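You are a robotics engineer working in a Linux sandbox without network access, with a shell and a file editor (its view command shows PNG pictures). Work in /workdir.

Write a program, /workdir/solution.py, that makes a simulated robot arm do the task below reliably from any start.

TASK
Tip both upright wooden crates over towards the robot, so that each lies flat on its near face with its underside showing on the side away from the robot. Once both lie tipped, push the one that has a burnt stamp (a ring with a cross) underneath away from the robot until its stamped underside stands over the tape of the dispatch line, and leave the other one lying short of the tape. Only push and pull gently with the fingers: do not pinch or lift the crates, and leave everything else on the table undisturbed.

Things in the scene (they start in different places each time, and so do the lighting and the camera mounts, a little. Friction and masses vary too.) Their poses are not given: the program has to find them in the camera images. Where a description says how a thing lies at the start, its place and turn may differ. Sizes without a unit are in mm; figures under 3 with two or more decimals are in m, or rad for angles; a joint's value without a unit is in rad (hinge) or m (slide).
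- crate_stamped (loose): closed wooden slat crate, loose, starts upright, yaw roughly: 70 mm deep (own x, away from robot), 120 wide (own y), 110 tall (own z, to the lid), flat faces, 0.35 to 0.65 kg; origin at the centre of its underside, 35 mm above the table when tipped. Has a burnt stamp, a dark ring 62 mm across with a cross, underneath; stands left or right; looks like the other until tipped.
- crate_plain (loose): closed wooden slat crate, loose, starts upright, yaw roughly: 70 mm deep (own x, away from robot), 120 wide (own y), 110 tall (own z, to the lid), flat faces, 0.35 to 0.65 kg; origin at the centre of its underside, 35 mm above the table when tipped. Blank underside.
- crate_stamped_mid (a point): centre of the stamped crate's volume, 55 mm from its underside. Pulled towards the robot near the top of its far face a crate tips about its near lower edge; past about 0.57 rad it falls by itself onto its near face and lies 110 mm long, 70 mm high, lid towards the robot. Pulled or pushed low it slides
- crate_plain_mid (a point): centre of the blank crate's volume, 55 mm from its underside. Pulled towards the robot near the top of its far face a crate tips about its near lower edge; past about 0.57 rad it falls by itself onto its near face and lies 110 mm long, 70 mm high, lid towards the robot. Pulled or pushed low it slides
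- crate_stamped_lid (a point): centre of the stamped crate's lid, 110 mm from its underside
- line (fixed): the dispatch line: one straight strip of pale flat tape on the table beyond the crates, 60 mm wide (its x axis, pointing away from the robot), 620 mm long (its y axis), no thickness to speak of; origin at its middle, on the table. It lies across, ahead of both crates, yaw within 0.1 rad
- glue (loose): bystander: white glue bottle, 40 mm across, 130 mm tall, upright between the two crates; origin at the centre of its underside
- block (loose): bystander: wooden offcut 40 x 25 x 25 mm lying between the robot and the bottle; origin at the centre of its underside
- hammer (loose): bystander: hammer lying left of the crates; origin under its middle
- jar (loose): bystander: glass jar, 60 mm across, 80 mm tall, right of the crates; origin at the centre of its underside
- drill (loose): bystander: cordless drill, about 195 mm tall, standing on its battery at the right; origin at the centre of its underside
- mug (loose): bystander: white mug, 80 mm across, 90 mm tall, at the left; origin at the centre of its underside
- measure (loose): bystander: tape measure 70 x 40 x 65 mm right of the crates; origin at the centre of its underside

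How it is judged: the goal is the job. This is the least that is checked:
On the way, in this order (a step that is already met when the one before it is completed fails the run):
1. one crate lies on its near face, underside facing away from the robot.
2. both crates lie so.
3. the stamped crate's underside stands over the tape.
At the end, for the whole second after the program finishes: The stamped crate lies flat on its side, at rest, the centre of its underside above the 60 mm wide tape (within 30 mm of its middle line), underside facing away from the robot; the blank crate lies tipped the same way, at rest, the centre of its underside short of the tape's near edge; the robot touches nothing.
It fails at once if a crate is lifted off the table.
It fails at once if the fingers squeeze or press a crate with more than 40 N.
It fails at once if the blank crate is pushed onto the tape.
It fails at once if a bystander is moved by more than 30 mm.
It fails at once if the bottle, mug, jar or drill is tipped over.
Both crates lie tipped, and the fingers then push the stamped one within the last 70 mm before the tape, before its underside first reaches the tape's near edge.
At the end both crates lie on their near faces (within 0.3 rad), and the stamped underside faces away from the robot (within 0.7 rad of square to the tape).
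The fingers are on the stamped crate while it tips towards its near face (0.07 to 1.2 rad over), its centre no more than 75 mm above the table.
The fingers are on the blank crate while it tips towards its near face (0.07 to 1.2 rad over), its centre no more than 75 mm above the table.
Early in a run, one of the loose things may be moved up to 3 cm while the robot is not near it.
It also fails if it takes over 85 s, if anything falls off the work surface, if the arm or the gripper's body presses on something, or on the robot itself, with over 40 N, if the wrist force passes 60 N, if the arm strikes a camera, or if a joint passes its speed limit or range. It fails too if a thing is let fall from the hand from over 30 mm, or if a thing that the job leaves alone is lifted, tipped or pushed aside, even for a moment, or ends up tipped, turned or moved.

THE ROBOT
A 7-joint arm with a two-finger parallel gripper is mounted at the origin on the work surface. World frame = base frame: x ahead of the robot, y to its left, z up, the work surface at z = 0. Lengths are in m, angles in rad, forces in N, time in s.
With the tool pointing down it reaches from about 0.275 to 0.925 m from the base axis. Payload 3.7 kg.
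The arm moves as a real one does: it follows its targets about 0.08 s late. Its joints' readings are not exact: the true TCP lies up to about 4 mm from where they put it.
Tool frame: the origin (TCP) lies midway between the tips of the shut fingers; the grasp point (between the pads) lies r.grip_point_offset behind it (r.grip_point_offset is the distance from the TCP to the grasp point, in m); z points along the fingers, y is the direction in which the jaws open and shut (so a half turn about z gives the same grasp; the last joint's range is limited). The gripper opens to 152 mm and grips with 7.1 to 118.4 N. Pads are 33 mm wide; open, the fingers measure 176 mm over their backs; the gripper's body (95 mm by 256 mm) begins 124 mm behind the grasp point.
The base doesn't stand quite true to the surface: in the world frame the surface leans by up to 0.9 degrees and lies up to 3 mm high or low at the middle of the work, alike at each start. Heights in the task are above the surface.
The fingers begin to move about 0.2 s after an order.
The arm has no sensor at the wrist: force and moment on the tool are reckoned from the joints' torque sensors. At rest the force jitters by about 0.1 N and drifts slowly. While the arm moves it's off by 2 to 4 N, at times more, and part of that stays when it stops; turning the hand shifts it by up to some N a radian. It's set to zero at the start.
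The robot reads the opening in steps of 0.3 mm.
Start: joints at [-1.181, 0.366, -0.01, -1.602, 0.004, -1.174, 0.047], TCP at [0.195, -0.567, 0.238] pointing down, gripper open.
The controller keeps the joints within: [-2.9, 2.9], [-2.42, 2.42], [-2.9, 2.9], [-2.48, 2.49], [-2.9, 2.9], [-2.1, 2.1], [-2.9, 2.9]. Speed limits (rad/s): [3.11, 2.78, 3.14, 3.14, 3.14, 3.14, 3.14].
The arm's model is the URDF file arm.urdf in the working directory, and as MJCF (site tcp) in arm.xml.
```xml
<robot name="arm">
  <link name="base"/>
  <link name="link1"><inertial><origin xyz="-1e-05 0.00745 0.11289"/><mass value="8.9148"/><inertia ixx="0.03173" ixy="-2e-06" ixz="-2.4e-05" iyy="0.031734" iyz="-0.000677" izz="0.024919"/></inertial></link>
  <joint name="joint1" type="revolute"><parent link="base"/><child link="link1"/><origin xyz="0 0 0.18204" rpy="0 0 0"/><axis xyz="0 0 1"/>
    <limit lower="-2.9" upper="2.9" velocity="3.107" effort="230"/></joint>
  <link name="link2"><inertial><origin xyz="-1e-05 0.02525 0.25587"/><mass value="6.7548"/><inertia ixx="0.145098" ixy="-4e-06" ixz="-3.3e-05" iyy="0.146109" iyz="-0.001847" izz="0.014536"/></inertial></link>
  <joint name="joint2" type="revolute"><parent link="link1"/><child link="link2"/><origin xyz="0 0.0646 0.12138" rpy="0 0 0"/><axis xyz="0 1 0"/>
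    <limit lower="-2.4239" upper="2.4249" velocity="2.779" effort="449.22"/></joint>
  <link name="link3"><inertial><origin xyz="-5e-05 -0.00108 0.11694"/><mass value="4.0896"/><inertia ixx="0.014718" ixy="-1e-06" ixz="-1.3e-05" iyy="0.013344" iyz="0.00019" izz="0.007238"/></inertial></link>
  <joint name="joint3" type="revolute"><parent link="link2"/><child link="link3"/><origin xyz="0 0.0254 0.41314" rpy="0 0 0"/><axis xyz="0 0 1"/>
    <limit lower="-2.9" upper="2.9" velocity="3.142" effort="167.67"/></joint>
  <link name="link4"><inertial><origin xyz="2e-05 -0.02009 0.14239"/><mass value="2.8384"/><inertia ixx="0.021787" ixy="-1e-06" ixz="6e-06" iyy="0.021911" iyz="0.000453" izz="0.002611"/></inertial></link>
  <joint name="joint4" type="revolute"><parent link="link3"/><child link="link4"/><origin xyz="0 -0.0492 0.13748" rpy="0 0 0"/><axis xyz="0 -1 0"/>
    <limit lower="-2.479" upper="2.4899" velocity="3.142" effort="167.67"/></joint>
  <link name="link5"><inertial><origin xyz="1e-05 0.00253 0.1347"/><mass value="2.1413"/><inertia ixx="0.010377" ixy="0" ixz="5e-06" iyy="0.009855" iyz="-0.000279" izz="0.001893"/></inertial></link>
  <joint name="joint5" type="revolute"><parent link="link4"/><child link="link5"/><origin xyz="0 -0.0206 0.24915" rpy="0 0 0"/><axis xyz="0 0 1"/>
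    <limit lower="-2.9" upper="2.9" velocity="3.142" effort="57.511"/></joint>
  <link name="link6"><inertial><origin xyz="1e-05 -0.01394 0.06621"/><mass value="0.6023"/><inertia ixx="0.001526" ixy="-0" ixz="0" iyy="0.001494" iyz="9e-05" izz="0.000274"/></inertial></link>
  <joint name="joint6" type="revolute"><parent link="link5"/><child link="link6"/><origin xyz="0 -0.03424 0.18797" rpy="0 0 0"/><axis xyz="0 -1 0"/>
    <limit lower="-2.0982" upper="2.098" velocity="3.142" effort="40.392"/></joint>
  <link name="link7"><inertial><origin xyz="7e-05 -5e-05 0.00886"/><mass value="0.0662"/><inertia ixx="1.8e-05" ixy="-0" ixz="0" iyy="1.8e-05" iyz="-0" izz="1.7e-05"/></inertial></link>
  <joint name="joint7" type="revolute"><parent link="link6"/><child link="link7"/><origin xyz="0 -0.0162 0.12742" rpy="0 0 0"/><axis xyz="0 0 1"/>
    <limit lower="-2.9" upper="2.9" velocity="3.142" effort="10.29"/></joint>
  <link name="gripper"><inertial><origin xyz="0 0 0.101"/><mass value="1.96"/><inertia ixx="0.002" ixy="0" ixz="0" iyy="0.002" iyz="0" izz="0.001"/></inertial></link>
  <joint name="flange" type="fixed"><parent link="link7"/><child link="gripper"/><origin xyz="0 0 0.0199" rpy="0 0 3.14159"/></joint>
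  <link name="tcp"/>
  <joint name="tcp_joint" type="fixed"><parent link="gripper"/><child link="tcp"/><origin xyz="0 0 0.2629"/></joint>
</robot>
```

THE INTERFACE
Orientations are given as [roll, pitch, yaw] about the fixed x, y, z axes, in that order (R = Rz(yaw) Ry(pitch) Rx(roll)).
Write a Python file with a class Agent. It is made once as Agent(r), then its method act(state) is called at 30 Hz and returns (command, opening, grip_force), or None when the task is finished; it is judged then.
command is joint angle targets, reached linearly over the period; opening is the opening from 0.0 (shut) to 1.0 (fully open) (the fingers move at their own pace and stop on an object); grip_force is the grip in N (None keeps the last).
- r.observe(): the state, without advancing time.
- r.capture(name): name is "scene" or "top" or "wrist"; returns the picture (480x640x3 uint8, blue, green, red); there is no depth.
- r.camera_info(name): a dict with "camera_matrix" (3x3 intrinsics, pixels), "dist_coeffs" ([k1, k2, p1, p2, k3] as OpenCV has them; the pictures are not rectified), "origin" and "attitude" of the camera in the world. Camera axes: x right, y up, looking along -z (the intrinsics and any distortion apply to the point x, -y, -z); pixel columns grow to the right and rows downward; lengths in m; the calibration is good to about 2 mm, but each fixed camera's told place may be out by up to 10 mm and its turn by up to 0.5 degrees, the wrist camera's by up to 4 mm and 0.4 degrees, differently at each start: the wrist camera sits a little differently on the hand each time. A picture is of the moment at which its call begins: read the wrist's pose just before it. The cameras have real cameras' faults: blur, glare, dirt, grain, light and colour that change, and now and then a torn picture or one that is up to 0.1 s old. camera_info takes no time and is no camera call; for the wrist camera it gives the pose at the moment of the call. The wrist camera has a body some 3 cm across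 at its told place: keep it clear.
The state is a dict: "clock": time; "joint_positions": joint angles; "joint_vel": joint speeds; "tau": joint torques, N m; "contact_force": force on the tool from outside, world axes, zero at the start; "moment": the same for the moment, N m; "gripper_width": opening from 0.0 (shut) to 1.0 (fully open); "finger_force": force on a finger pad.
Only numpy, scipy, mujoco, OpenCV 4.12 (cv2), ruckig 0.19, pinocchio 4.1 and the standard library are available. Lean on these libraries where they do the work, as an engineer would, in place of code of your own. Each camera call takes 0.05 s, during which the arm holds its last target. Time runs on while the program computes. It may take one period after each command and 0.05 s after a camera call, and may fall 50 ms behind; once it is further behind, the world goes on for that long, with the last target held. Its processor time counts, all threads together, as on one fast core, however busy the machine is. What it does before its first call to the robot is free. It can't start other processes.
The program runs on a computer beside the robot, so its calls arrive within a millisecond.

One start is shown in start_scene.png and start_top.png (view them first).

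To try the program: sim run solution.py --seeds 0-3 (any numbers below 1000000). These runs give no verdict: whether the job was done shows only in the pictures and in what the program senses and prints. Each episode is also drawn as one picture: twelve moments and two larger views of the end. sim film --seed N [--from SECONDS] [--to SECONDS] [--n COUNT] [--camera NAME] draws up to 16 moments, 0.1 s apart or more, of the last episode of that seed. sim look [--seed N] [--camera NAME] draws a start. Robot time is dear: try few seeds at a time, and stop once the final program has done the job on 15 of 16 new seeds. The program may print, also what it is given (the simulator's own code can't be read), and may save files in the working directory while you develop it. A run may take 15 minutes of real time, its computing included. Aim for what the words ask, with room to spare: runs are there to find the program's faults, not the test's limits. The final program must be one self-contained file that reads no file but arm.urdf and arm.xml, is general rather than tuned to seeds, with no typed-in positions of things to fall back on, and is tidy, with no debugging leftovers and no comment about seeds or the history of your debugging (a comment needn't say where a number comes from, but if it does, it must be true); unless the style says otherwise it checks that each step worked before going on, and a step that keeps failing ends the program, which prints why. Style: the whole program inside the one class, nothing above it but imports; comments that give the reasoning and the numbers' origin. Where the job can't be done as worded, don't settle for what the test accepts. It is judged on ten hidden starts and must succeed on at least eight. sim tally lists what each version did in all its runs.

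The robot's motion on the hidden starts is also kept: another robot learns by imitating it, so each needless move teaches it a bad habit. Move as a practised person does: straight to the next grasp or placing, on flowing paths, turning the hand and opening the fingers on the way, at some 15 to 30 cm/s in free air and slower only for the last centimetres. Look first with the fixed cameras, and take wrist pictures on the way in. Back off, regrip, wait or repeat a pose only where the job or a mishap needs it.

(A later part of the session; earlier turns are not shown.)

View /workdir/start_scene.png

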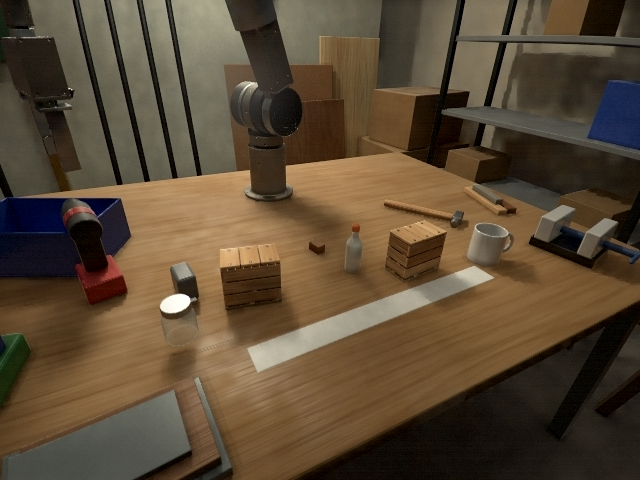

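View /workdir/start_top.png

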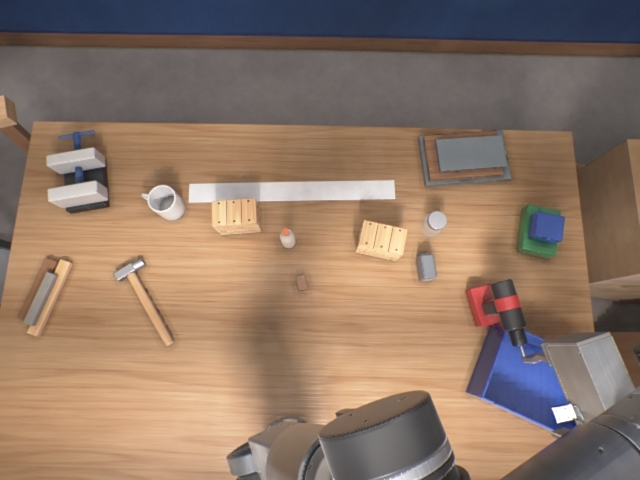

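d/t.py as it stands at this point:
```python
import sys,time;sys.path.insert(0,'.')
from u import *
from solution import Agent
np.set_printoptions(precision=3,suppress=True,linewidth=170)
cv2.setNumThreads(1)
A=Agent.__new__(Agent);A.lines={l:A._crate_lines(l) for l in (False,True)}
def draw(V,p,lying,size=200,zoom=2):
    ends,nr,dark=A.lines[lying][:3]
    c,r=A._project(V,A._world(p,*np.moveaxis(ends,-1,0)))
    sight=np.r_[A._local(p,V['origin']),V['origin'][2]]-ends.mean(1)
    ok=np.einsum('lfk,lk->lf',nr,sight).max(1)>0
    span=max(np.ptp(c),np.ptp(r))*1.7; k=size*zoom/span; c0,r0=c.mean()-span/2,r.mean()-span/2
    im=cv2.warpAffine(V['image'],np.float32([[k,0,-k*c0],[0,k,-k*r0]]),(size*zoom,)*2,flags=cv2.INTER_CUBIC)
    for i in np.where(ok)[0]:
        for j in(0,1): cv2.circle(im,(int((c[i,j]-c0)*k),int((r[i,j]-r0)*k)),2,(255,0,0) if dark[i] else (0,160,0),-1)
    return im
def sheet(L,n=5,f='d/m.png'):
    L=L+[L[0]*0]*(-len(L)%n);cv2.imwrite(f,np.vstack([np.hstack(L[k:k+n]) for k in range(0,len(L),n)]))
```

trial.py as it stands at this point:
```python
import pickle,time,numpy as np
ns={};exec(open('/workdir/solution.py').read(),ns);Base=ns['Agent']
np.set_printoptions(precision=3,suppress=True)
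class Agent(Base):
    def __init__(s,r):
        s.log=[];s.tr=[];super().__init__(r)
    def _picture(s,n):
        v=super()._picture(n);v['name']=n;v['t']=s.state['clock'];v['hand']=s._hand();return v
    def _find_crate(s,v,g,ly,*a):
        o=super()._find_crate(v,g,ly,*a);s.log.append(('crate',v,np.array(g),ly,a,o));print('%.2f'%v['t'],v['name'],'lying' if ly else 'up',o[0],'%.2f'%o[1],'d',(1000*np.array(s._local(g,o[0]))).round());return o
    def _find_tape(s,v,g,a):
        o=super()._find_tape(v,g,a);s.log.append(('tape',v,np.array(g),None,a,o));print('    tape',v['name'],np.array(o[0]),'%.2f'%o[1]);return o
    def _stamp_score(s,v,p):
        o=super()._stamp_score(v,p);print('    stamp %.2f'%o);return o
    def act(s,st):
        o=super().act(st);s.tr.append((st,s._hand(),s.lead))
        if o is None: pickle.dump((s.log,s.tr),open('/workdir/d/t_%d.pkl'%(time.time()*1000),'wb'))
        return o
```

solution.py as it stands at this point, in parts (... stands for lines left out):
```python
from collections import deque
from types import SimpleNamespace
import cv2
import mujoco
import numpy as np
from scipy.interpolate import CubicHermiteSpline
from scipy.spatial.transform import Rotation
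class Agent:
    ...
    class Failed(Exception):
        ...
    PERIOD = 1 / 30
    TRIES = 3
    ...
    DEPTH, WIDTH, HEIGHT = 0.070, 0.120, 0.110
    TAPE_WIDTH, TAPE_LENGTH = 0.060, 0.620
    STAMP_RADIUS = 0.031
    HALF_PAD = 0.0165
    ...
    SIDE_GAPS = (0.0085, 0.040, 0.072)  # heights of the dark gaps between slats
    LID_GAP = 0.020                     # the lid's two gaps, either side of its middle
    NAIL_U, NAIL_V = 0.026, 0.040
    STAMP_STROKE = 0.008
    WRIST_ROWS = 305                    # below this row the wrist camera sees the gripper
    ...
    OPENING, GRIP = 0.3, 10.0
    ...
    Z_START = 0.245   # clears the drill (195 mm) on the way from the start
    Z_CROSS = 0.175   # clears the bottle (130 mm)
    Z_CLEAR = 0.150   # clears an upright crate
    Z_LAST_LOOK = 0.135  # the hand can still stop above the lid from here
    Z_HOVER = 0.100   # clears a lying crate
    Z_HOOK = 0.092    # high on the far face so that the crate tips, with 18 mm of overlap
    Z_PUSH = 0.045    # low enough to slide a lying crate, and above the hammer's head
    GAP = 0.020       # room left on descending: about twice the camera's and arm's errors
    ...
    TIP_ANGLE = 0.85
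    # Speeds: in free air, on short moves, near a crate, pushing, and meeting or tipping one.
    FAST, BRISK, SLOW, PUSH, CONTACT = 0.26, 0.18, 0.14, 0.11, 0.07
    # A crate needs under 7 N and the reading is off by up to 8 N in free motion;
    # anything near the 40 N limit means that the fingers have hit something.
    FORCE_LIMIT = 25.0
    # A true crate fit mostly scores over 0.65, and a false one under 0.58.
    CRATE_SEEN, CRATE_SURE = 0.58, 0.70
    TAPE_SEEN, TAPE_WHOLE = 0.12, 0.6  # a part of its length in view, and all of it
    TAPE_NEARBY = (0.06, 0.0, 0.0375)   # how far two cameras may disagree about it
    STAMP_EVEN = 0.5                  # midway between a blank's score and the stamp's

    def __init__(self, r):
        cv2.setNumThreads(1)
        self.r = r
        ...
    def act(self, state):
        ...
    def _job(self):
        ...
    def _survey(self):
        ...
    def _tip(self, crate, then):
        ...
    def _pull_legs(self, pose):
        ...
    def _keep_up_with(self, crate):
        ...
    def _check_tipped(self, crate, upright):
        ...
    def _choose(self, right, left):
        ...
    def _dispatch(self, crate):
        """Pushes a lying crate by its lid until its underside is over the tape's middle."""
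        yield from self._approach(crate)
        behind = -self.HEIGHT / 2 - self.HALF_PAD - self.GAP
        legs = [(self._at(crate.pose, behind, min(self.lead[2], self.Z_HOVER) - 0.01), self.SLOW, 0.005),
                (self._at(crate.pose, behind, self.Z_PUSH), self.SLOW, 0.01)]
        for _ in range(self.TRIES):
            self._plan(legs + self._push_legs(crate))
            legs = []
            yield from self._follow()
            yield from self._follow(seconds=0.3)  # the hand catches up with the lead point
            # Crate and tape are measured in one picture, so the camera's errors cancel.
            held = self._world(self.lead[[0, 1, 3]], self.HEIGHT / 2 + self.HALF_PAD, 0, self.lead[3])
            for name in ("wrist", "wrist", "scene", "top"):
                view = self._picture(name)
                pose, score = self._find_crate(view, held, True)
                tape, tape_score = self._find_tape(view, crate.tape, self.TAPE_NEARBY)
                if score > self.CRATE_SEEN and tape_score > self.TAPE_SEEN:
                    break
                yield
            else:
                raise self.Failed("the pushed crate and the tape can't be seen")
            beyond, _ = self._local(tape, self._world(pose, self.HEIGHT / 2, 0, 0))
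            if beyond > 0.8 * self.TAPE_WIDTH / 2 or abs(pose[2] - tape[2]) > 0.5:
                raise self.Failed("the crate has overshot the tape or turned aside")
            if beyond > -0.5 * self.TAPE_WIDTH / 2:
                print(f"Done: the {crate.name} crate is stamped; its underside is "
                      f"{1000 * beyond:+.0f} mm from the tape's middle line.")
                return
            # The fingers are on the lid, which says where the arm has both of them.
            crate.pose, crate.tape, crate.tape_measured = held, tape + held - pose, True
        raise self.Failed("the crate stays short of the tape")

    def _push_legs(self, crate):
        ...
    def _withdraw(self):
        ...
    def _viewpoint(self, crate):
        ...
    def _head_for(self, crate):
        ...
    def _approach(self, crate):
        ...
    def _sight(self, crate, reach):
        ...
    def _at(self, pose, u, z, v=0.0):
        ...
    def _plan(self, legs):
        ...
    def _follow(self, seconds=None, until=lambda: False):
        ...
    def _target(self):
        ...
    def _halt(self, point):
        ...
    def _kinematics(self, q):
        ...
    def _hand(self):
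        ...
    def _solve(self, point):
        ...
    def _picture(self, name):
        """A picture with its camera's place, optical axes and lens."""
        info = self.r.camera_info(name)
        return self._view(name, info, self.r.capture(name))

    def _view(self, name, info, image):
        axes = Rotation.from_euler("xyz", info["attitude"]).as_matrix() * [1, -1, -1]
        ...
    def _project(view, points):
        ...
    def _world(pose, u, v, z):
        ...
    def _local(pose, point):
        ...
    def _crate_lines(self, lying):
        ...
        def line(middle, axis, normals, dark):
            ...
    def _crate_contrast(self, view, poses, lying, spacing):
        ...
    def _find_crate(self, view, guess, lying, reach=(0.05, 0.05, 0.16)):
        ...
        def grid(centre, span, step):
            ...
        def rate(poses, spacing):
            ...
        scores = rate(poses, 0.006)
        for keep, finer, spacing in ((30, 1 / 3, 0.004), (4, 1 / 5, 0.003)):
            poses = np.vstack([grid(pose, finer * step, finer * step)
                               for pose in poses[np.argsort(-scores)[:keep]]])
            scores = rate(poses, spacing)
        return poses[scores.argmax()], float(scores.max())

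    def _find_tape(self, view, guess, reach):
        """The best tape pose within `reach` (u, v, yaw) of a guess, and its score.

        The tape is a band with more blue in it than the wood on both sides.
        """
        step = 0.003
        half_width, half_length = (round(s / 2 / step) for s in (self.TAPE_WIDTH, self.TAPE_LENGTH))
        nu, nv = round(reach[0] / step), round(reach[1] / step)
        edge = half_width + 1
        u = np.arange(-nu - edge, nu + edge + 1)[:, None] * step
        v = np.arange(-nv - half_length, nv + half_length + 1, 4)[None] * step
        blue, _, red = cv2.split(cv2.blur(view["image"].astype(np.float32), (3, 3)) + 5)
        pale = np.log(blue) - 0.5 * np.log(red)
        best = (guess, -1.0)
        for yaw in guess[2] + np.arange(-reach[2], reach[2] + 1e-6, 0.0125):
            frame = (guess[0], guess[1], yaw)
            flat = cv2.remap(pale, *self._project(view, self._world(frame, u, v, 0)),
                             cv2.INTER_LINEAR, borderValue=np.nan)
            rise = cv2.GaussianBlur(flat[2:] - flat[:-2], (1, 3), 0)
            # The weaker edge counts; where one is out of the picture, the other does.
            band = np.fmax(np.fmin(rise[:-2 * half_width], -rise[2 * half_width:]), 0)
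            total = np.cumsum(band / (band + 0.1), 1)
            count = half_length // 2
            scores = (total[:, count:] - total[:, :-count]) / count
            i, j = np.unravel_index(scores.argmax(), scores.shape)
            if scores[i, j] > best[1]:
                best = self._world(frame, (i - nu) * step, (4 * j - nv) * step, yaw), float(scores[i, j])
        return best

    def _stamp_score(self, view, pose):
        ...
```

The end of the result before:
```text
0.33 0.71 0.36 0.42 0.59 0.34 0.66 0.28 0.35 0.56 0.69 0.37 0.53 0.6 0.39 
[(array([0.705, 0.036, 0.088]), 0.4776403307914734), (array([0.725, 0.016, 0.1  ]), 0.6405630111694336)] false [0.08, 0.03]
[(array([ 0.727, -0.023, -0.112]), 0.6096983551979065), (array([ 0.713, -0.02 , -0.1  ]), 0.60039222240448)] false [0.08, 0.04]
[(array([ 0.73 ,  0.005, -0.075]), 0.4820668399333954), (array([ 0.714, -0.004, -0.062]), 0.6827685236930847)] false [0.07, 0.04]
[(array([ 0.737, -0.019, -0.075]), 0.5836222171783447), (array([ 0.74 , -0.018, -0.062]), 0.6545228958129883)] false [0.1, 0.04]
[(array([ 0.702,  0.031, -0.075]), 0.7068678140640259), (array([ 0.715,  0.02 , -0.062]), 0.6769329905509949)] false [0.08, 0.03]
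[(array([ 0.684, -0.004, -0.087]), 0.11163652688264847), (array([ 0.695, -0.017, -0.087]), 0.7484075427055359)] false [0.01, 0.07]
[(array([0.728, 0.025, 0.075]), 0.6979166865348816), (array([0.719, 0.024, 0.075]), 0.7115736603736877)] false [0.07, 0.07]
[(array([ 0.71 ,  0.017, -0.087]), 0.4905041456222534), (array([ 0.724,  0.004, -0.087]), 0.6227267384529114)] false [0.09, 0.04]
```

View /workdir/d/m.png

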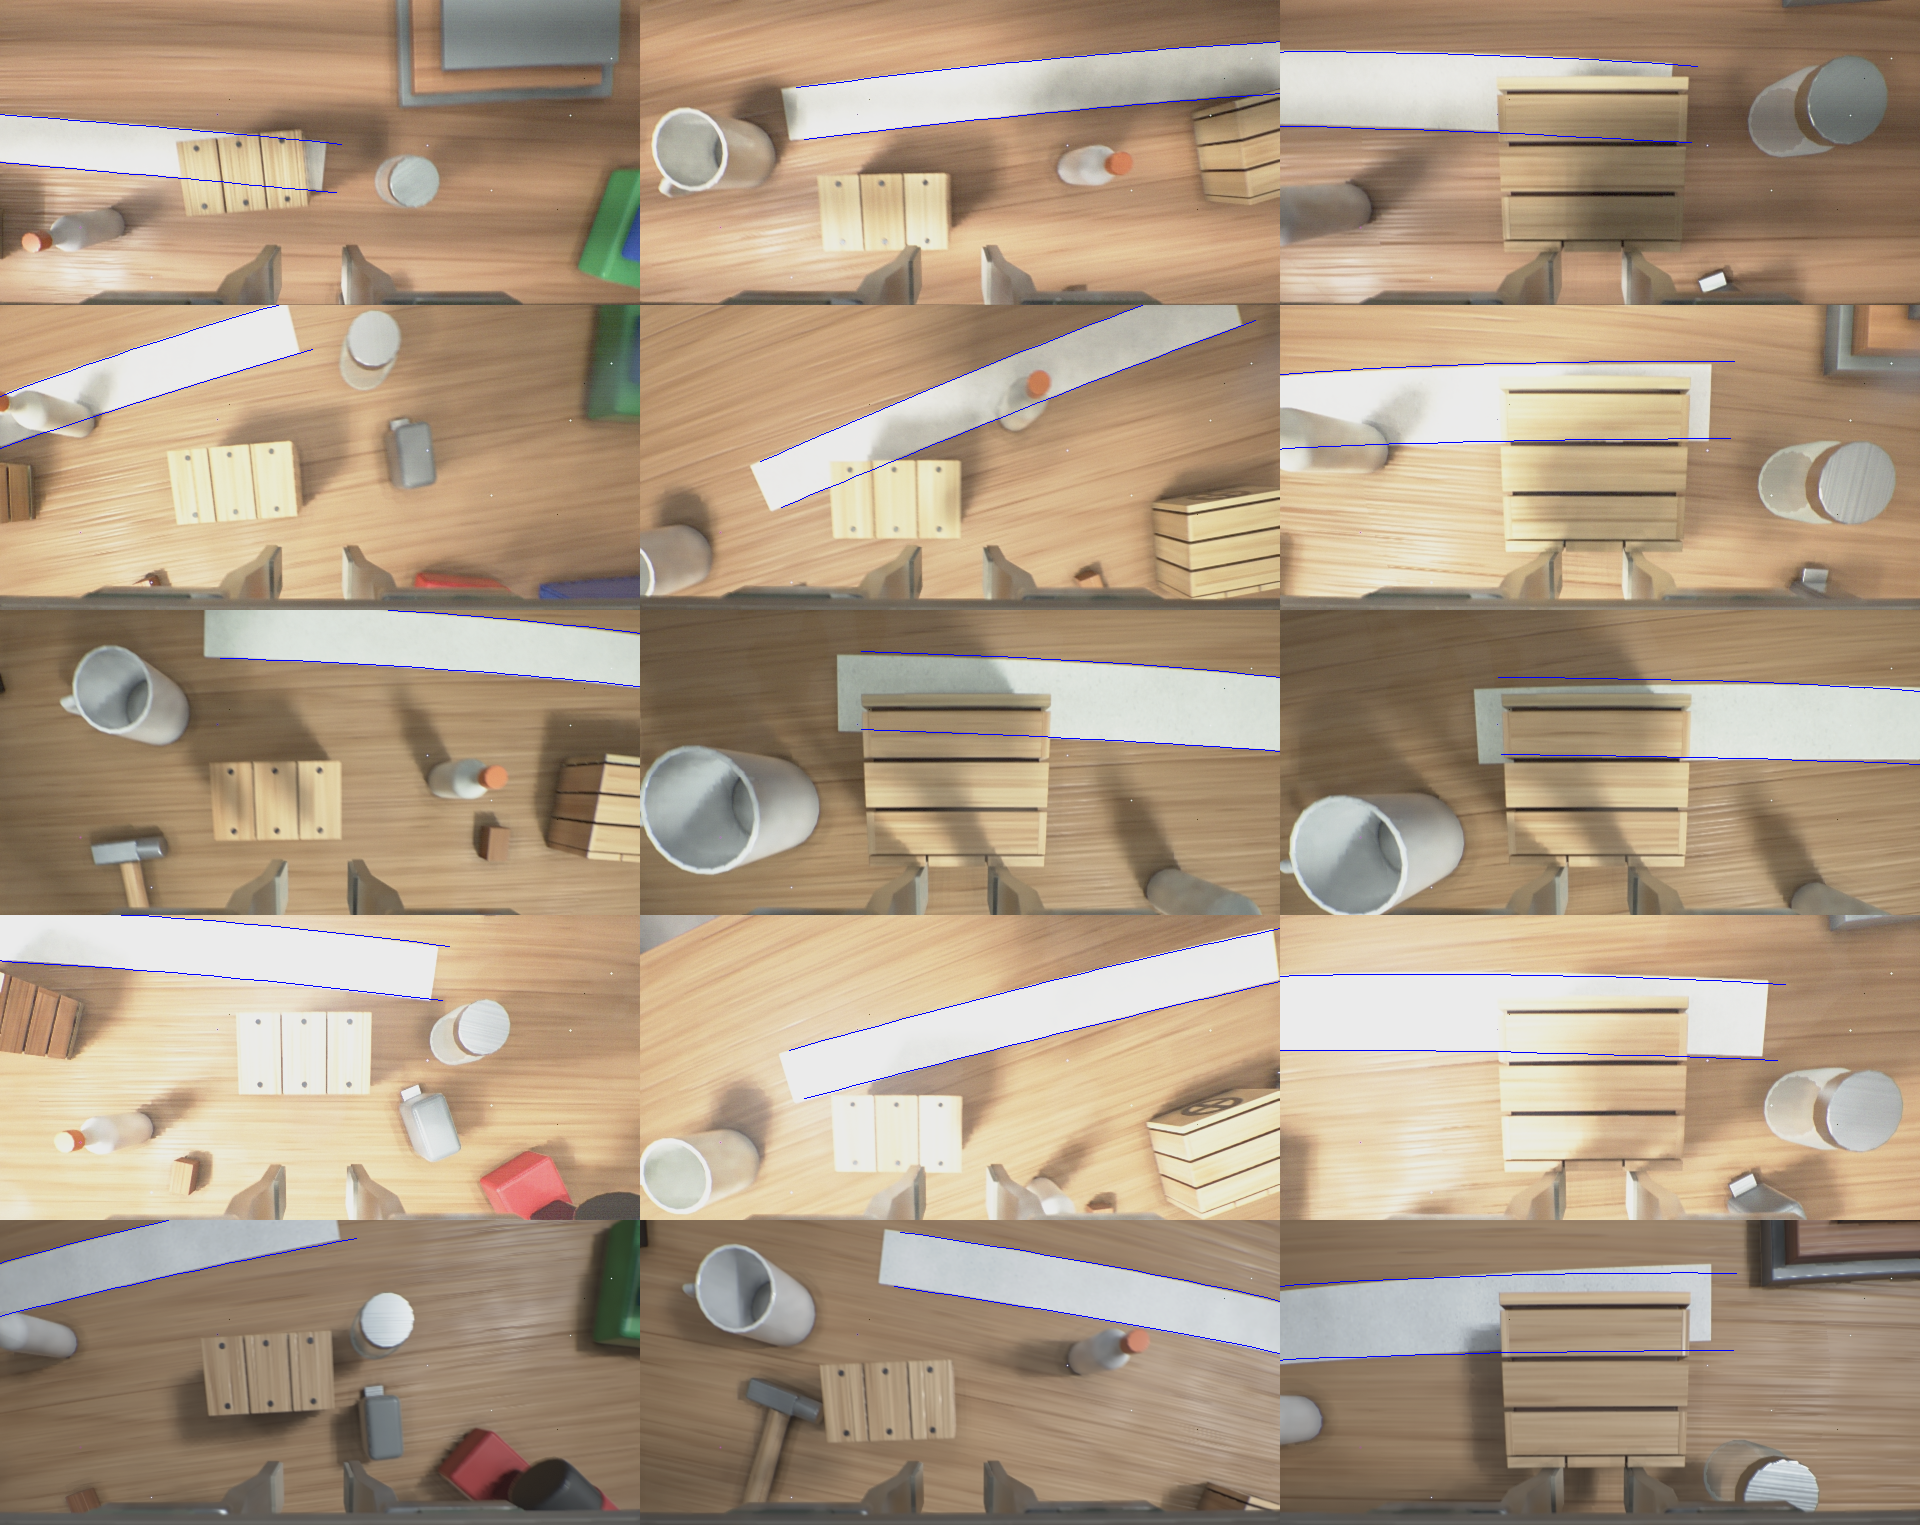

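```bash
cd /workdir; python3 - <<'E'
s=open('solution.py').read()
s=s.replace("def _find_tape(self, view, guess, reach):","def _find_tape(self, view, guess, reach, behind=None):")
s=s.replace('''        The tape is a band with more blue in it than the wood on both sides.
''','''        The tape is a band with more blue in it than the wood on both sides. A lying
        crate at the pose `behind` is blanked out, for its slats could pass for edges.
''').replace("behind=None","covering=None").replace("pose `behind`","pose `covering`")
s=s.replace('''        best = (guess, -1.0)
''','''        if covering is not None:
            outline = np.stack(self._project(view, self._world(covering, *self.lines[True][0].T)), -1)
            cv2.fillConvexPoly(pale, cv2.convexHull(outline.reshape(-1, 2).astype(np.int32)), np.nan)
        best = (guess, -1.0)
''')
s=s.replace("tape, tape_score = self._find_tape(view, crate.tape, self.TAPE_NEARBY)","tape, tape_score = self._find_tape(view, crate.tape, self.TAPE_NEARBY, pose)")
s=s.replace("TAPE_SEEN, TAPE_WHOLE = 0.12, 0.6 ","TAPE_SEEN, TAPE_WHOLE = 0.14, 0.5 ")
s=s.replace('''        return self._view(name, info, self.r.capture(name))

    def _view(self, name, info, image):
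''','''        image = self.r.capture(name)
''')
open('solution.py','w').write(s)
E
sed -i 's/def _find_tape(s,v,g,a):/def _find_tape(s,v,g,a,*k):/; s/_find_tape(v,g,a);/_find_tape(v,g,a,*k);/' trial.py
cat > d/z6.py <<'E'
from t import *
for f in sorted(glob.glob('d/t_*.pkl'))[-8:]:
    log,tr=pickle.load(open(f,'rb'));p=log[-2][5][0];_,V,g,_,a,(t0,s0)=log[-1]
    t,s=A._find_tape(V,g,A.TAPE_NEARBY,p);print(t,round(s,2),[round(1000*A._local(x,A._world(p,.055,0,0))[0]) for x in(t0,t)])
E
python3 d/z6.py; cat solution.py
```

```text
[ 0.715 -0.023 -0.075] 0.44 [-3, -3]
[ 0.693 -0.034  0.   ] 0.47 [-3, -3]
[0.711 0.037 0.1  ] 0.41 [-2, 1]
[ 0.703  0.01  -0.062] 0.43 [-4, -1]
[0.704 0.012 0.1  ] 0.36 [-3, 0]
[ 0.693 -0.018 -0.087] 0.37 [-1, 5]
[ 0.716 -0.021 -0.075] 0.46 [-2, -4]
[ 0.731 -0.038  0.063] 0.49 [-5, -7]
from collections import deque
from types import SimpleNamespace

import cv2
import mujoco
import numpy as np
from scipy.interpolate import CubicHermiteSpline
from scipy.spatial.transform import Rotation


class Agent:
    """Tips both crates towards the robot, then pushes the stamped one to the tape.

    The fixed cameras say roughly where things are, the wrist camera corrects
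    that on the way in, and the scene camera checks each tip and reads the stamp.
    The hand points down throughout, both fingers on the same face of a crate.

    A pose is (x, y, yaw) of a thing's centre on the table; u runs along its yaw,
    away from the robot, and v to its left. A hand point is (x, y, z, yaw).
    """

    class Failed(Exception):
        """A step did not work, and trying again did not help."""

    PERIOD = 1 / 30
    TRIES = 3

    # Sizes from the task.
    DEPTH, WIDTH, HEIGHT = 0.070, 0.120, 0.110
    TAPE_WIDTH, TAPE_LENGTH = 0.060, 0.620
    STAMP_RADIUS = 0.031
    HALF_PAD = 0.0165
    # The crate's markings, measured in rectified camera pictures.
    SIDE_GAPS = (0.0085, 0.040, 0.072)  # heights of the dark gaps between slats
    LID_GAP = 0.020                     # the lid's two gaps, either side of its middle
    NAIL_U, NAIL_V = 0.026, 0.040
    STAMP_STROKE = 0.008
    WRIST_ROWS = 305                    # below this row the wrist camera sees the gripper

    # Fingers 45 mm apart steer a pushed crate yet stay well inside its width.
    OPENING, GRIP = 0.3, 10.0
    # Fingertip heights.
    Z_START = 0.245   # clears the drill (195 mm) on the way from the start
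    Z_CROSS = 0.175   # clears the bottle (130 mm)
    Z_CLEAR = 0.150   # clears an upright crate
    Z_LAST_LOOK = 0.135  # the hand can still stop above the lid from here
    Z_HOVER = 0.100   # clears a lying crate
    Z_HOOK = 0.092    # high on the far face so that the crate tips, with 18 mm of overlap
    Z_PUSH = 0.045    # low enough to slide a lying crate, and above the hammer's head
    GAP = 0.020       # room left on descending: about twice the camera's and arm's errors
    # A crate falls by itself past 0.57 rad; the rest covers errors in its place.
    TIP_ANGLE = 0.85
    # Speeds: in free air, on short moves, near a crate, pushing, and meeting or tipping one.
    FAST, BRISK, SLOW, PUSH, CONTACT = 0.26, 0.18, 0.14, 0.11, 0.07
    # A crate needs under 7 N and the reading is off by up to 8 N in free motion;
    # anything near the 40 N limit means that the fingers have hit something.
    FORCE_LIMIT = 25.0
    # A true crate fit mostly scores over 0.65, and a false one under 0.58.
    CRATE_SEEN, CRATE_SURE = 0.58, 0.70
    TAPE_SEEN, TAPE_WHOLE = 0.14, 0.5  # a part of its length in view, and all of it
    TAPE_NEARBY = (0.06, 0.0, 0.0375)   # how far two cameras may disagree about it
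    STAMP_EVEN = 0.5                  # midway between a blank's score and the stamp's

    def __init__(self, r):
        cv2.setNumThreads(1)
        self.r = r
        self.model = mujoco.MjModel.from_xml_path("arm.xml")
        self.data = mujoco.MjData(self.model)
        self.lines = {lying: self._crate_lines(lying) for lying in (False, True)}
        self.state = r.observe()
        self.q = np.array(self.state["joint_positions"])
        # A lead point runs along the route and the hand is sent to its average
        # over the last 0.37 s, which evens out starts, stops and changes of plan.
        self.lead = self._hand()
        self.route = deque()
        self.weights = np.hanning(13)[1:-1] / np.hanning(13).sum()
        self.trail = deque([self.lead] * len(self.weights), len(self.weights))
        self.bound_for = None, None, None  # crate, whether it lies, viewpoint
        self.job = self._job()

    def act(self, state):
        self.state = state
        try:
            next(self.job)
        except StopIteration:
            return None
        if self.route:
            self.lead = self.route.popleft()
        self.trail.append(self.lead)
        return self._solve(self._target()), self.OPENING, self.GRIP

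    # ------------------------------------------------------------------- job

    def _job(self):
        """The whole task; every yield lets one control period pass."""
        try:
            right, left = self._survey()
            # The right crate is nearer the start. Its underside already tells
            # which crate to head for once the left one is down.
            yield from self._tip(right, then=left)
            yield from self._tip(left, then=right if right.stamp > self.STAMP_EVEN else left)
            stamped = yield from self._choose(right, left)
            yield from self._dispatch(stamped)
        except self.Failed as why:
            print(f"Stopped at {self.state['clock']:.1f} s: {why}")
        yield from self._withdraw()

    def _survey(self):
        """Finds the tape, then a crate short of each half of it, with the fixed cameras."""
        for _ in range(self.TRIES):
            # Glare can blind either camera. Otherwise the scene camera is better for
            # the tape, whose ends the crates may hide from above, and the top one
            # for the crates, as its errors shift them less.
            top, scene = self._picture("top"), self._picture("scene")
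            within_reach = (0.6, 0, 0), (0.33, 0.25, 0.15)
            tape, score = self._find_tape(scene, *within_reach)
            if score < self.TAPE_WHOLE:
                tape, score = max((tape, score), self._find_tape(top, *within_reach), key=lambda fit: fit[1])
            if score < self.TAPE_SEEN:
                continue
            crates = []
            for name, side in (("right", -1), ("left", 1)):
                region = self._world(tape, -0.135, side * 0.17, tape[2]), False, (0.125, 0.14, 0.48)
                pose, score = self._find_crate(top, *region)
                if score < self.CRATE_SURE:
                    pose, score = max((pose, score), self._find_crate(scene, *region), key=lambda fit: fit[1])
                if score > self.CRATE_SEEN:
                    crates.append(SimpleNamespace(name=name, pose=pose, lying=False, in_scene=None,
                                                  tape=tape, tape_measured=False, stamp=self.STAMP_EVEN))
            if len(crates) == 2:
                return crates
        raise self.Failed("the fixed cameras do not show the tape and two upright crates")

    def _tip(self, crate, then):
        """Pulls a crate over, and checks it while setting off for the crate `then`."""
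        for _ in range(self.TRIES):
            yield from self._approach(crate)
            self._plan(self._pull_legs(crate.pose))
            yield from self._follow(until=lambda: self._hand()[2] < self.Z_LAST_LOOK)
            self._keep_up_with(crate)
            yield from self._follow()

            upright = crate.pose
            crate.lying = True
            crate.pose = self._world(upright, -(self.DEPTH + self.HEIGHT) / 2, 0, upright[2])
            self._head_for(then)
            yield from self._follow(seconds=0.6)  # the fall takes about a third of a second
            if (yield from self._check_tipped(crate, upright)):
                return
        raise self.Failed(f"the {crate.name} crate is still upright after {self.TRIES} tries")

    def _pull_legs(self, pose):
        """The hand's way down behind an upright crate, and over with it.

        The fingertips follow the circle that a point of the far face makes about
        the near lower edge, and join it on a rising line: their friction then
        helps the crate over where a level pull would drag it.
        """
        behind = self.DEPTH / 2 + self.HALF_PAD + self.GAP
        legs = [(self._at(pose, behind, min(self.Z_CLEAR, self.lead[2] + 0.01)), self.BRISK, 0.03),
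                (self._at(pose, behind, self.Z_HOOK - 0.6 * self.GAP), self.SLOW, 0.006)]
        for angle in np.linspace(0, self.TIP_ANGLE, 12):
            c, s = np.cos(angle), np.sin(angle)
            u = self.DEPTH * (c - 0.5) - self.Z_HOOK * s + self.HALF_PAD
            legs.append((self._at(pose, u, self.DEPTH * s + self.Z_HOOK * c), self.CONTACT, 0))
        return legs

    def _keep_up_with(self, crate):
        """Amends the pull if the crate has been moved since the wrist camera saw it.

        The wrist camera has lost it by now, so the scene camera is compared with
        its own earlier sighting, which it repeats to about 2 mm.
        """
        before, before_score = crate.in_scene
        now, score = self._find_crate(self._picture("scene"), before, False, (0.035, 0.035, 0.08))
        if min(before_score, score) > self.CRATE_SEEN and np.hypot(*(now - before)[:2]) > 0.007:
            crate.pose = crate.pose + now - before
            self._halt(self._target())
            self._plan(self._pull_legs(crate.pose))

    def _check_tipped(self, crate, upright):
        """Whether the crate lies on its near face; reads its underside if it does."""
        for name in ("scene", "scene", "top") * 2:
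            view = self._picture(name)
            down, down_score = self._find_crate(view, crate.pose, True)
            yield
            # A crate that slid has moved towards the robot.
            up, up_score = self._find_crate(view, self._world(upright, -0.03, 0, upright[2]), False)
            yield
            if down_score > max(self.CRATE_SEEN, up_score):
                if name == "scene":
                    crate.stamp = self._stamp_score(view, down)
                return True
            if up_score > max(self.CRATE_SEEN, down_score + 0.1):
                crate.lying, crate.pose = False, up
                return False
            yield from self._follow(seconds=0.3)
        raise self.Failed(f"the {crate.name} crate is seen neither tipped nor upright after the pull")

    def _choose(self, right, left):
        """The crate whose underside looks clearly more like the stamp."""
        for _ in range(self.TRIES):
            if abs(right.stamp - left.stamp) > 0.15:
                return right if right.stamp > left.stamp else left
            yield from self._follow(seconds=0.3)
            view = self._picture("scene")
            for crate in (right, left):
                pose, score = self._find_crate(view, crate.pose, True)
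                if score > self.CRATE_SEEN:
                    crate.stamp = self._stamp_score(view, pose)
                yield
        raise self.Failed("the two undersides can't be told apart")

    def _dispatch(self, crate):
        """Pushes a lying crate by its lid until its underside is over the tape's middle."""
        yield from self._approach(crate)
        behind = -self.HEIGHT / 2 - self.HALF_PAD - self.GAP
        legs = [(self._at(crate.pose, behind, min(self.lead[2], self.Z_HOVER) - 0.01), self.SLOW, 0.005),
                (self._at(crate.pose, behind, self.Z_PUSH), self.SLOW, 0.01)]
        for _ in range(self.TRIES):
            self._plan(legs + self._push_legs(crate))
            legs = []
            yield from self._follow()
            yield from self._follow(seconds=0.3)  # the hand catches up with the lead point
            # Crate and tape are measured in one picture, so the camera's errors cancel.
            held = self._world(self.lead[[0, 1, 3]], self.HEIGHT / 2 + self.HALF_PAD, 0, self.lead[3])
            for name in ("wrist", "wrist", "scene", "top"):
                view = self._picture(name)
                pose, score = self._find_crate(view, held, True)
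                tape, tape_score = self._find_tape(view, crate.tape, self.TAPE_NEARBY, pose)
                if score > self.CRATE_SEEN and tape_score > self.TAPE_SEEN:
                    break
                yield
            else:
                raise self.Failed("the pushed crate and the tape can't be seen")
            beyond, _ = self._local(tape, self._world(pose, self.HEIGHT / 2, 0, 0))
            if beyond > 0.8 * self.TAPE_WIDTH / 2 or abs(pose[2] - tape[2]) > 0.5:
                raise self.Failed("the crate has overshot the tape or turned aside")
            if beyond > -0.5 * self.TAPE_WIDTH / 2:
                print(f"Done: the {crate.name} crate is stamped; its underside is "
                      f"{1000 * beyond:+.0f} mm from the tape's middle line.")
                return
            # The fingers are on the lid, which says where the arm has both of them.
            crate.pose, crate.tape, crate.tape_measured = held, tape + held - pose, True
        raise self.Failed("the crate stays short of the tape")

    def _push_legs(self, crate):
        """The hand's way for a push that squares the crate to the tape as it goes.

        An even turn brings the crate out straight ahead of where it first stood,
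        clear of its neighbours. It is steered inwards only near the tape's ends.
        """
        u0, v0 = self._local(crate.tape, crate.pose)
        # A tape known only from a fixed camera may be 40 mm nearer: stop short and look.
        u1 = -self.HEIGHT / 2 - (0 if crate.tape_measured else 0.04)
        run = max(u1 - u0, 0.001)
        slope0 = np.tan(crate.pose[2] - crate.tape[2])
        slope1 = slope0 - np.clip(slope0, -4 * run, 4 * run)  # no tighter than 0.25 m radius
        v1 = v0 + run * (slope0 + slope1) / 2
        inside = self.TAPE_LENGTH / 2 - 0.04
        v1 += np.clip(np.clip(v1, -inside, inside) - v1, -run ** 2, run ** 2)
        curve = CubicHermiteSpline([u0, u0 + run], [v0, v1], [slope0, slope1])
        legs = []
        for u in np.linspace(u0, u0 + run, 25):
            pose = self._world(crate.tape, u, curve(u), crate.tape[2] + np.arctan(curve(u, 1)))
            speed = self.CONTACT if min(u - u0, u1 - u) < 0.015 else self.PUSH
            legs.append((self._at(pose, -self.HEIGHT / 2 - self.HALF_PAD, self.Z_PUSH), speed, 0))
        return legs

    def _withdraw(self):
        """Eases the fingers off the lid, if they are down there, and lifts them clear."""
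        self.route.clear()
        if self.lead[2] < self.Z_CLEAR:
            back = -self.GAP if self.lead[2] < self.DEPTH else 0
            pose = self.lead[[0, 1, 3]]
            self._plan([(self._at(pose, back, self.lead[2]), self.SLOW, 0.01),
                        (self._at(pose, back, self.Z_CLEAR), self.BRISK, 0)])
        for _ in range(len(self.route) + len(self.trail) + 3):
            yield

    # -------------------------------------------------------------- approach

    def _viewpoint(self, crate):
        """Where the wrist camera has the crate in view just ahead of the fingertips."""
        if crate.lying:
            return self._at(crate.pose, -self.HEIGHT / 2 - self.HALF_PAD - self.GAP, self.Z_HOVER)
< truncated lines 295-341 >
...RISK, 0)])
            yield from self._follow()
            yield from self._follow(seconds=0.5)
            found = yield from self._sight(crate, (0.09, 0.07, 0.32))
        self.bound_for = None, None, None
        if not found:
            raise self.Failed(f"the wrist camera does not find the {crate.name} crate")

    def _sight(self, crate, reach):
        """Updates a crate and the tape before it from two wrist pictures that agree.

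        One picture alone may be torn, or stale and so misplaced by the hand's motion.
        """
        earlier = []
        for _ in range(4):
            view = self._picture("wrist")
            pose, score = self._find_crate(view, crate.pose, crate.lying, reach)
            if score > self.CRATE_SEEN:
                for other in earlier:
                    if np.hypot(*(pose - other)[:2]) < 0.006 and abs(pose[2] - other[2]) < 0.07:
                        crate.pose = (pose + other) / 2
                        if not crate.lying:  # from behind a lying crate the tape is out of view
                            tape, score = self._find_tape(view, crate.tape, self.TAPE_NEARBY)
                            if score > self.TAPE_SEEN:
                                crate.tape, crate.tape_measured = tape, True
                        return True
                earlier.append(pose)
                if not crate.lying:
                    # Taken between the two, this shows the crate where they agree it is.
                    yield
                    crate.in_scene = self._find_crate(self._picture("scene"), pose, False)
            yield
            yield
        return False

    # ---------------------------------------------------------------- motion

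    def _at(self, pose, u, z, v=0.0):
        """The hand point at (u, v, z) in a pose's frame, turned square to it."""
        return np.r_[self._world(pose, u, v, z), pose[2]]

    def _plan(self, legs):
        """Replaces the route by legs of (hand point, speed, radius of the corner there)."""
        corners = [self.lead] + [leg[0] for leg in legs]
        points, speeds = [self.lead], []
        for i, (corner, speed, radius) in enumerate(legs):
            if radius == 0 or i == len(legs) - 1:
                points.append(corner)
                speeds.append(speed)
                continue
            ends = []
            for neighbour, most in ((corners[i], 0.9 if i == 0 else 0.5), (corners[i + 2], 0.5)):
                length = max(np.linalg.norm((neighbour - corner)[:3]), 1e-6)
                ends.append(corner + (neighbour - corner) * min(most, radius / length))
            for t in np.linspace(0, 1, 9):
                points.append((1 - t) ** 2 * ends[0] + 2 * t * (1 - t) * corner + t ** 2 * ends[1])
                speeds.append(speed + min(1, 2 * t) * (legs[i + 1][1] - speed))
        points = np.array(points)
        # A radian of turn counts as 0.15 m of travel.
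        lengths = np.linalg.norm(np.diff(points, axis=0) * [1, 1, 1, 0.15], axis=1)
        times = np.r_[0, np.cumsum(lengths / speeds)]
        ticks = np.arange(self.PERIOD, times[-1] + self.PERIOD, self.PERIOD)
        self.route = deque(np.column_stack([np.interp(ticks, times, axis) for axis in points.T]))

    def _follow(self, seconds=None, until=lambda: False):
        """Goes on along the route: for a time, or else to its end or until told."""
        start = self.state["clock"]
        while self.state["clock"] - start < seconds if seconds else self.route and not until():
            if np.linalg.norm(self.state["contact_force"]) > self.FORCE_LIMIT:
                self._halt(self._hand())
                raise self.Failed("the fingers have run into something")
            yield

    def _target(self):
        return self.weights @ np.array(self.trail)

    def _halt(self, point):
        """Drops the route and holds the hand at a point."""
        self.route.clear()
        self.lead = point
        self.trail.extend([point] * len(self.trail))

    def _kinematics(self, q):
        self.data.qpos[:] = q
        mujoco.mj_kinematics(self.model, self.data)
        mujoco.mj_comPos(self.model, self.data)
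        tcp = self.data.site("tcp")
        return tcp.xpos, tcp.xmat.reshape(3, 3)

    def _hand(self):
        """The hand point that the joints' readings give."""
        position, axes = self._kinematics(self.state["joint_positions"])
        return np.r_[position, np.arctan2(axes[1, 0], axes[0, 0])]

    def _solve(self, point):
        """Joint angles for a hand point, by Newton steps from the last ones."""
        wanted = Rotation.from_euler("xyz", [np.pi, 0, point[3]]).as_matrix()
        jacobian = np.zeros((6, 7))
        for _ in range(3):
            position, axes = self._kinematics(self.q)
            mujoco.mj_jacSite(self.model, self.data, jacobian[:3], jacobian[3:], self.model.site("tcp").id)
            jacobian[:, 2] = 0  # joint 3 rests, which keeps the elbow up
            error = np.r_[point[:3] - position, Rotation.from_matrix(wanted @ axes.T).as_rotvec()]
            self.q = self.q + jacobian.T @ np.linalg.solve(jacobian @ jacobian.T + 1e-5 * np.eye(6), error)
        return self.q

    # ---------------------------------------------------------------- vision

    def _picture(self, name):
        """A picture with its camera's place, optical axes and lens."""
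        info = self.r.camera_info(name)
        image = self.r.capture(name)
        axes = Rotation.from_euler("xyz", info["attitude"]).as_matrix() * [1, -1, -1]
        return {"image": image[:self.WRIST_ROWS] if name == "wrist" else image,
                "origin": np.array(info["origin"]), "axes": axes,
                "matrix": np.array(info["camera_matrix"]), "lens": info["dist_coeffs"]}

    @staticmethod
    def _project(view, points):
        """Pixel columns and rows of world points (cv2.projectPoints is too slow for this many)."""
        local = ((points.reshape(-1, 3) - view["origin"]) @ view["axes"]).T.astype(np.float32)
        x, y = np.clip(local[:2] / local[2], -1.3, 1.3)
        k1, k2, p1, p2, k3 = map(float, view["lens"])
        (fx, _, cx), (_, fy, cy), _ = view["matrix"].tolist()
        r2 = x * x + y * y
        radial = 1 + r2 * (k1 + r2 * (k2 + r2 * k3))
        column = fx * (x * radial + 2 * p1 * x * y + p2 * (r2 + 2 * x * x)) + cx
        row = fy * (y * radial + 2 * p2 * x * y + p1 * (r2 + 2 * y * y)) + cy
        return column.reshape(points.shape[:-1]), row.reshape(points.shape[:-1])

    @staticmethod
    def _world(pose, u, v, z):
        """World points of (u, v, z) in a pose's frame; all arguments broadcast."""
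        x, y, yaw = pose
        c, s = np.cos(yaw), np.sin(yaw)
        return np.stack(np.broadcast_arrays(x + c * u - s * v, y + s * u + c * v, z), -1)

    @staticmethod
    def _local(pose, point):
        """(u, v) of a world point in a pose's frame."""
        dx, dy = point[0] - pose[0], point[1] - pose[1]
        c, s = np.cos(pose[2]), np.sin(pose[2])
        return c * dx + s * dy, c * dy - s * dx

    def _crate_lines(self, lying):
        """The crate's edges and dark marks as short strokes.

        Returns each stroke's ends, the normals of the faces beside it and whether
        it is dark. Long lines are cut up so that a fit can't slide along them.
        """
        half = np.array([self.DEPTH, self.WIDTH, self.HEIGHT]) / 2
        eye = np.eye(3)
        strokes = []

        def line(middle, axis, normals, dark):
            pieces = round(2 * half[axis] / 0.04)
            step = eye[axis] * 1.9 * half[axis] / pieces
            for k in np.arange(pieces) - (pieces - 1) / 2:
                strokes.append(([middle + (k - 0.3) * step, middle + (k + 0.3) * step], normals, dark))

        for axis, a, b in ((0, 1, 2), (1, 2, 0), (2, 0, 1)):
            for na in (eye[a], -eye[a]):
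                for nb in (eye[b], -eye[b]):
                    line((na + nb) * half, axis, [na, nb], False)
        for side in (-1, 1):
            for axis in (0, 1):
                normal = side * eye[1 - axis]
                for z in self.SIDE_GAPS:
                    line(normal * half + eye[2] * (z - half[2]), axis, [normal] * 2, True)
            line(np.array([0, side * self.LID_GAP, half[2]]), 0, [eye[2]] * 2, True)
            for v in (-self.NAIL_V, 0, self.NAIL_V):
                nail = [[side * self.NAIL_U + du, v, half[2]] for du in (-0.0005, 0.0005)]
                strokes.append((nail, [eye[2]] * 2, True))
        ends, normals, dark = (np.array(column) for column in zip(*strokes))
        turn = Rotation.from_euler("y", -np.pi / 2 if lying else 0).as_matrix().T
        return ends @ turn + [0, 0, half[0] if lying else half[2]], normals @ turn, dark

    def _crate_contrast(self, view, poses, lying, spacing):
        """Contrast of every visible stroke for every pose, and the strokes' weights.

        A stroke is compared with its two flanks, `spacing` away: an edge should
        part two colours, and a gap or nail be darker than both.
        """
        ends, normals, dark = self.lines[lying]
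        sight = np.r_[self._local(poses.mean(0), view["origin"]), view["origin"][2]] - ends.mean(1)
        distance = np.linalg.norm(sight, axis=1)
        facing = np.einsum("lfk,lk->lf", normals, sight).max(1) / distance
        shown = facing > 0.2
        weight = np.minimum(facing[shown], 0.6)  # faces seen at a slant count less

        flank = max(1.3, float(spacing * view["matrix"][0, 0] / distance[shown].mean()))
        image = cv2.GaussianBlur(view["image"].astype(np.float32), (0, 0), 0.4 * flank)
        grey = np.full(3, 1 / 9, np.float32)  # three colours at three samples
        contrast = []
        for batch in np.array_split(poses, len(poses) // 500 + 1):
            points = self._world(batch.T[..., None, None], *np.moveaxis(ends[shown], -1, 0))
            column, row = self._project(view, points)
            dc, dr = column[..., 1] - column[..., 0], row[..., 1] - row[..., 0]
            scale = flank / np.maximum(np.hypot(dc, dr), 1e-3)
            left, middle, right = (
                sum(cv2.remap(image, column[..., 0] + side * scale * dr + t * dc,
                              row[..., 0] - side * scale * dc + t * dr,
                              cv2.INTER_LINEAR, borderMode=cv2.BORDER_REPLICATE) for t in (0, 0.5, 1))
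                for side in (-1, 0, 1))
            edge = np.abs(left - right) @ grey
            # Less half the edge, so that a plain step in colour makes a poor gap.
            hollow = np.maximum((left + right - 2 * middle) @ grey - 0.5 * edge, 0)
            contrast.append(np.where(dark[shown], 1.5 * hollow, edge))
        return np.vstack(contrast), weight / weight.sum()

    def _find_crate(self, view, guess, lying, reach=(0.05, 0.05, 0.16)):
        """The best crate pose within `reach` (u, v, yaw) of a guess, and its score, 0 to 1.

        A coarse grid is searched, then finer ones about the best poses so far.
        Contrast is rated against what is usual nearby, so exposure and haze
        matter little.
        """
        def grid(centre, span, step):
            axes = [np.arange(-round(r / s), round(r / s) + 1) * s for r, s in zip(span, step)]
            u, v, yaw = (a.ravel() for a in np.meshgrid(*axes))
            return self._world(centre, u, v, centre[2] + yaw)

        def rate(poses, spacing):
            contrast, weight = self._crate_contrast(view, poses, lying, spacing)
            return (contrast / (contrast + usual)) @ weight

        step = np.array([0.005, 0.005, 0.08])
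        poses = grid(guess, reach, step)
        usual = np.percentile(self._crate_contrast(view, poses[::11], lying, 0.003)[0], 70) + 0.5
        scores = rate(poses, 0.006)
        for keep, finer, spacing in ((30, 1 / 3, 0.004), (4, 1 / 5, 0.003)):
            poses = np.vstack([grid(pose, finer * step, finer * step)
                               for pose in poses[np.argsort(-scores)[:keep]]])
            scores = rate(poses, spacing)
        return poses[scores.argmax()], float(scores.max())

    def _find_tape(self, view, guess, reach, covering=None):
        """The best tape pose within `reach` (u, v, yaw) of a guess, and its score.

        The tape is a band with more blue in it than the wood on both sides. A lying
        crate at the pose `covering` is blanked out, for its slats could pass for edges.
        """
        step = 0.003
        half_width, half_length = (round(s / 2 / step) for s in (self.TAPE_WIDTH, self.TAPE_LENGTH))
        nu, nv = round(reach[0] / step), round(reach[1] / step)
        edge = half_width + 1
        u = np.arange(-nu - edge, nu + edge + 1)[:, None] * step
        v = np.arange(-nv - half_length, nv + half_length + 1, 4)[None] * step
        blue, _, red = cv2.split(cv2.blur(view["image"].astype(np.float32), (3, 3)) + 5)
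        pale = np.log(blue) - 0.5 * np.log(red)
        if covering is not None:
            outline = np.stack(self._project(view, self._world(covering, *self.lines[True][0].T)), -1)
            cv2.fillConvexPoly(pale, cv2.convexHull(outline.reshape(-1, 2).astype(np.int32)), np.nan)
        best = (guess, -1.0)
        for yaw in guess[2] + np.arange(-reach[2], reach[2] + 1e-6, 0.0125):
            frame = (guess[0], guess[1], yaw)
            flat = cv2.remap(pale, *self._project(view, self._world(frame, u, v, 0)),
                             cv2.INTER_LINEAR, borderValue=np.nan)
            rise = cv2.GaussianBlur(flat[2:] - flat[:-2], (1, 3), 0)
            # The weaker edge counts; where one is out of the picture, the other does.
            band = np.fmax(np.fmin(rise[:-2 * half_width], -rise[2 * half_width:]), 0)
            total = np.cumsum(band / (band + 0.1), 1)
            count = half_length // 2
            scores = (total[:, count:] - total[:, :-count]) / count
            i, j = np.unravel_index(scores.argmax(), scores.shape)
            if scores[i, j] > best[1]:
                best = self._world(frame, (i - nu) * step, (4 * j - nv) * step, yaw), float(scores[i, j])
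        return best

    def _stamp_score(self, view, pose):
        """How like a ring with a cross the underside of a lying crate looks, up to 1."""
        step, slack = 0.002, 0.012
        a = np.arange(-0.034, 0.0341, step)
        radius = np.hypot(a[:, None], a)
        arm = np.minimum(abs(a[:, None]), abs(a))
        burnt = (radius < self.STAMP_RADIUS) & ((radius > self.STAMP_RADIUS - self.STAMP_STROKE)
                                                | (arm < self.STAMP_STROKE / 2))
        template = cv2.GaussianBlur(1 - burnt.astype(np.float32), (0, 0), 1)
        b = np.arange(a[0] - slack, a[-1] + slack + 1e-6, step)
        face = self._world(pose, self.HEIGHT / 2, b[None], self.DEPTH / 2 + b[:, None])
        patch = cv2.remap(view["image"], *self._project(view, face), cv2.INTER_LINEAR)
        return float(cv2.matchTemplate(patch.mean(2, dtype=np.float32), template, cv2.TM_CCOEFF_NORMED).max())
```

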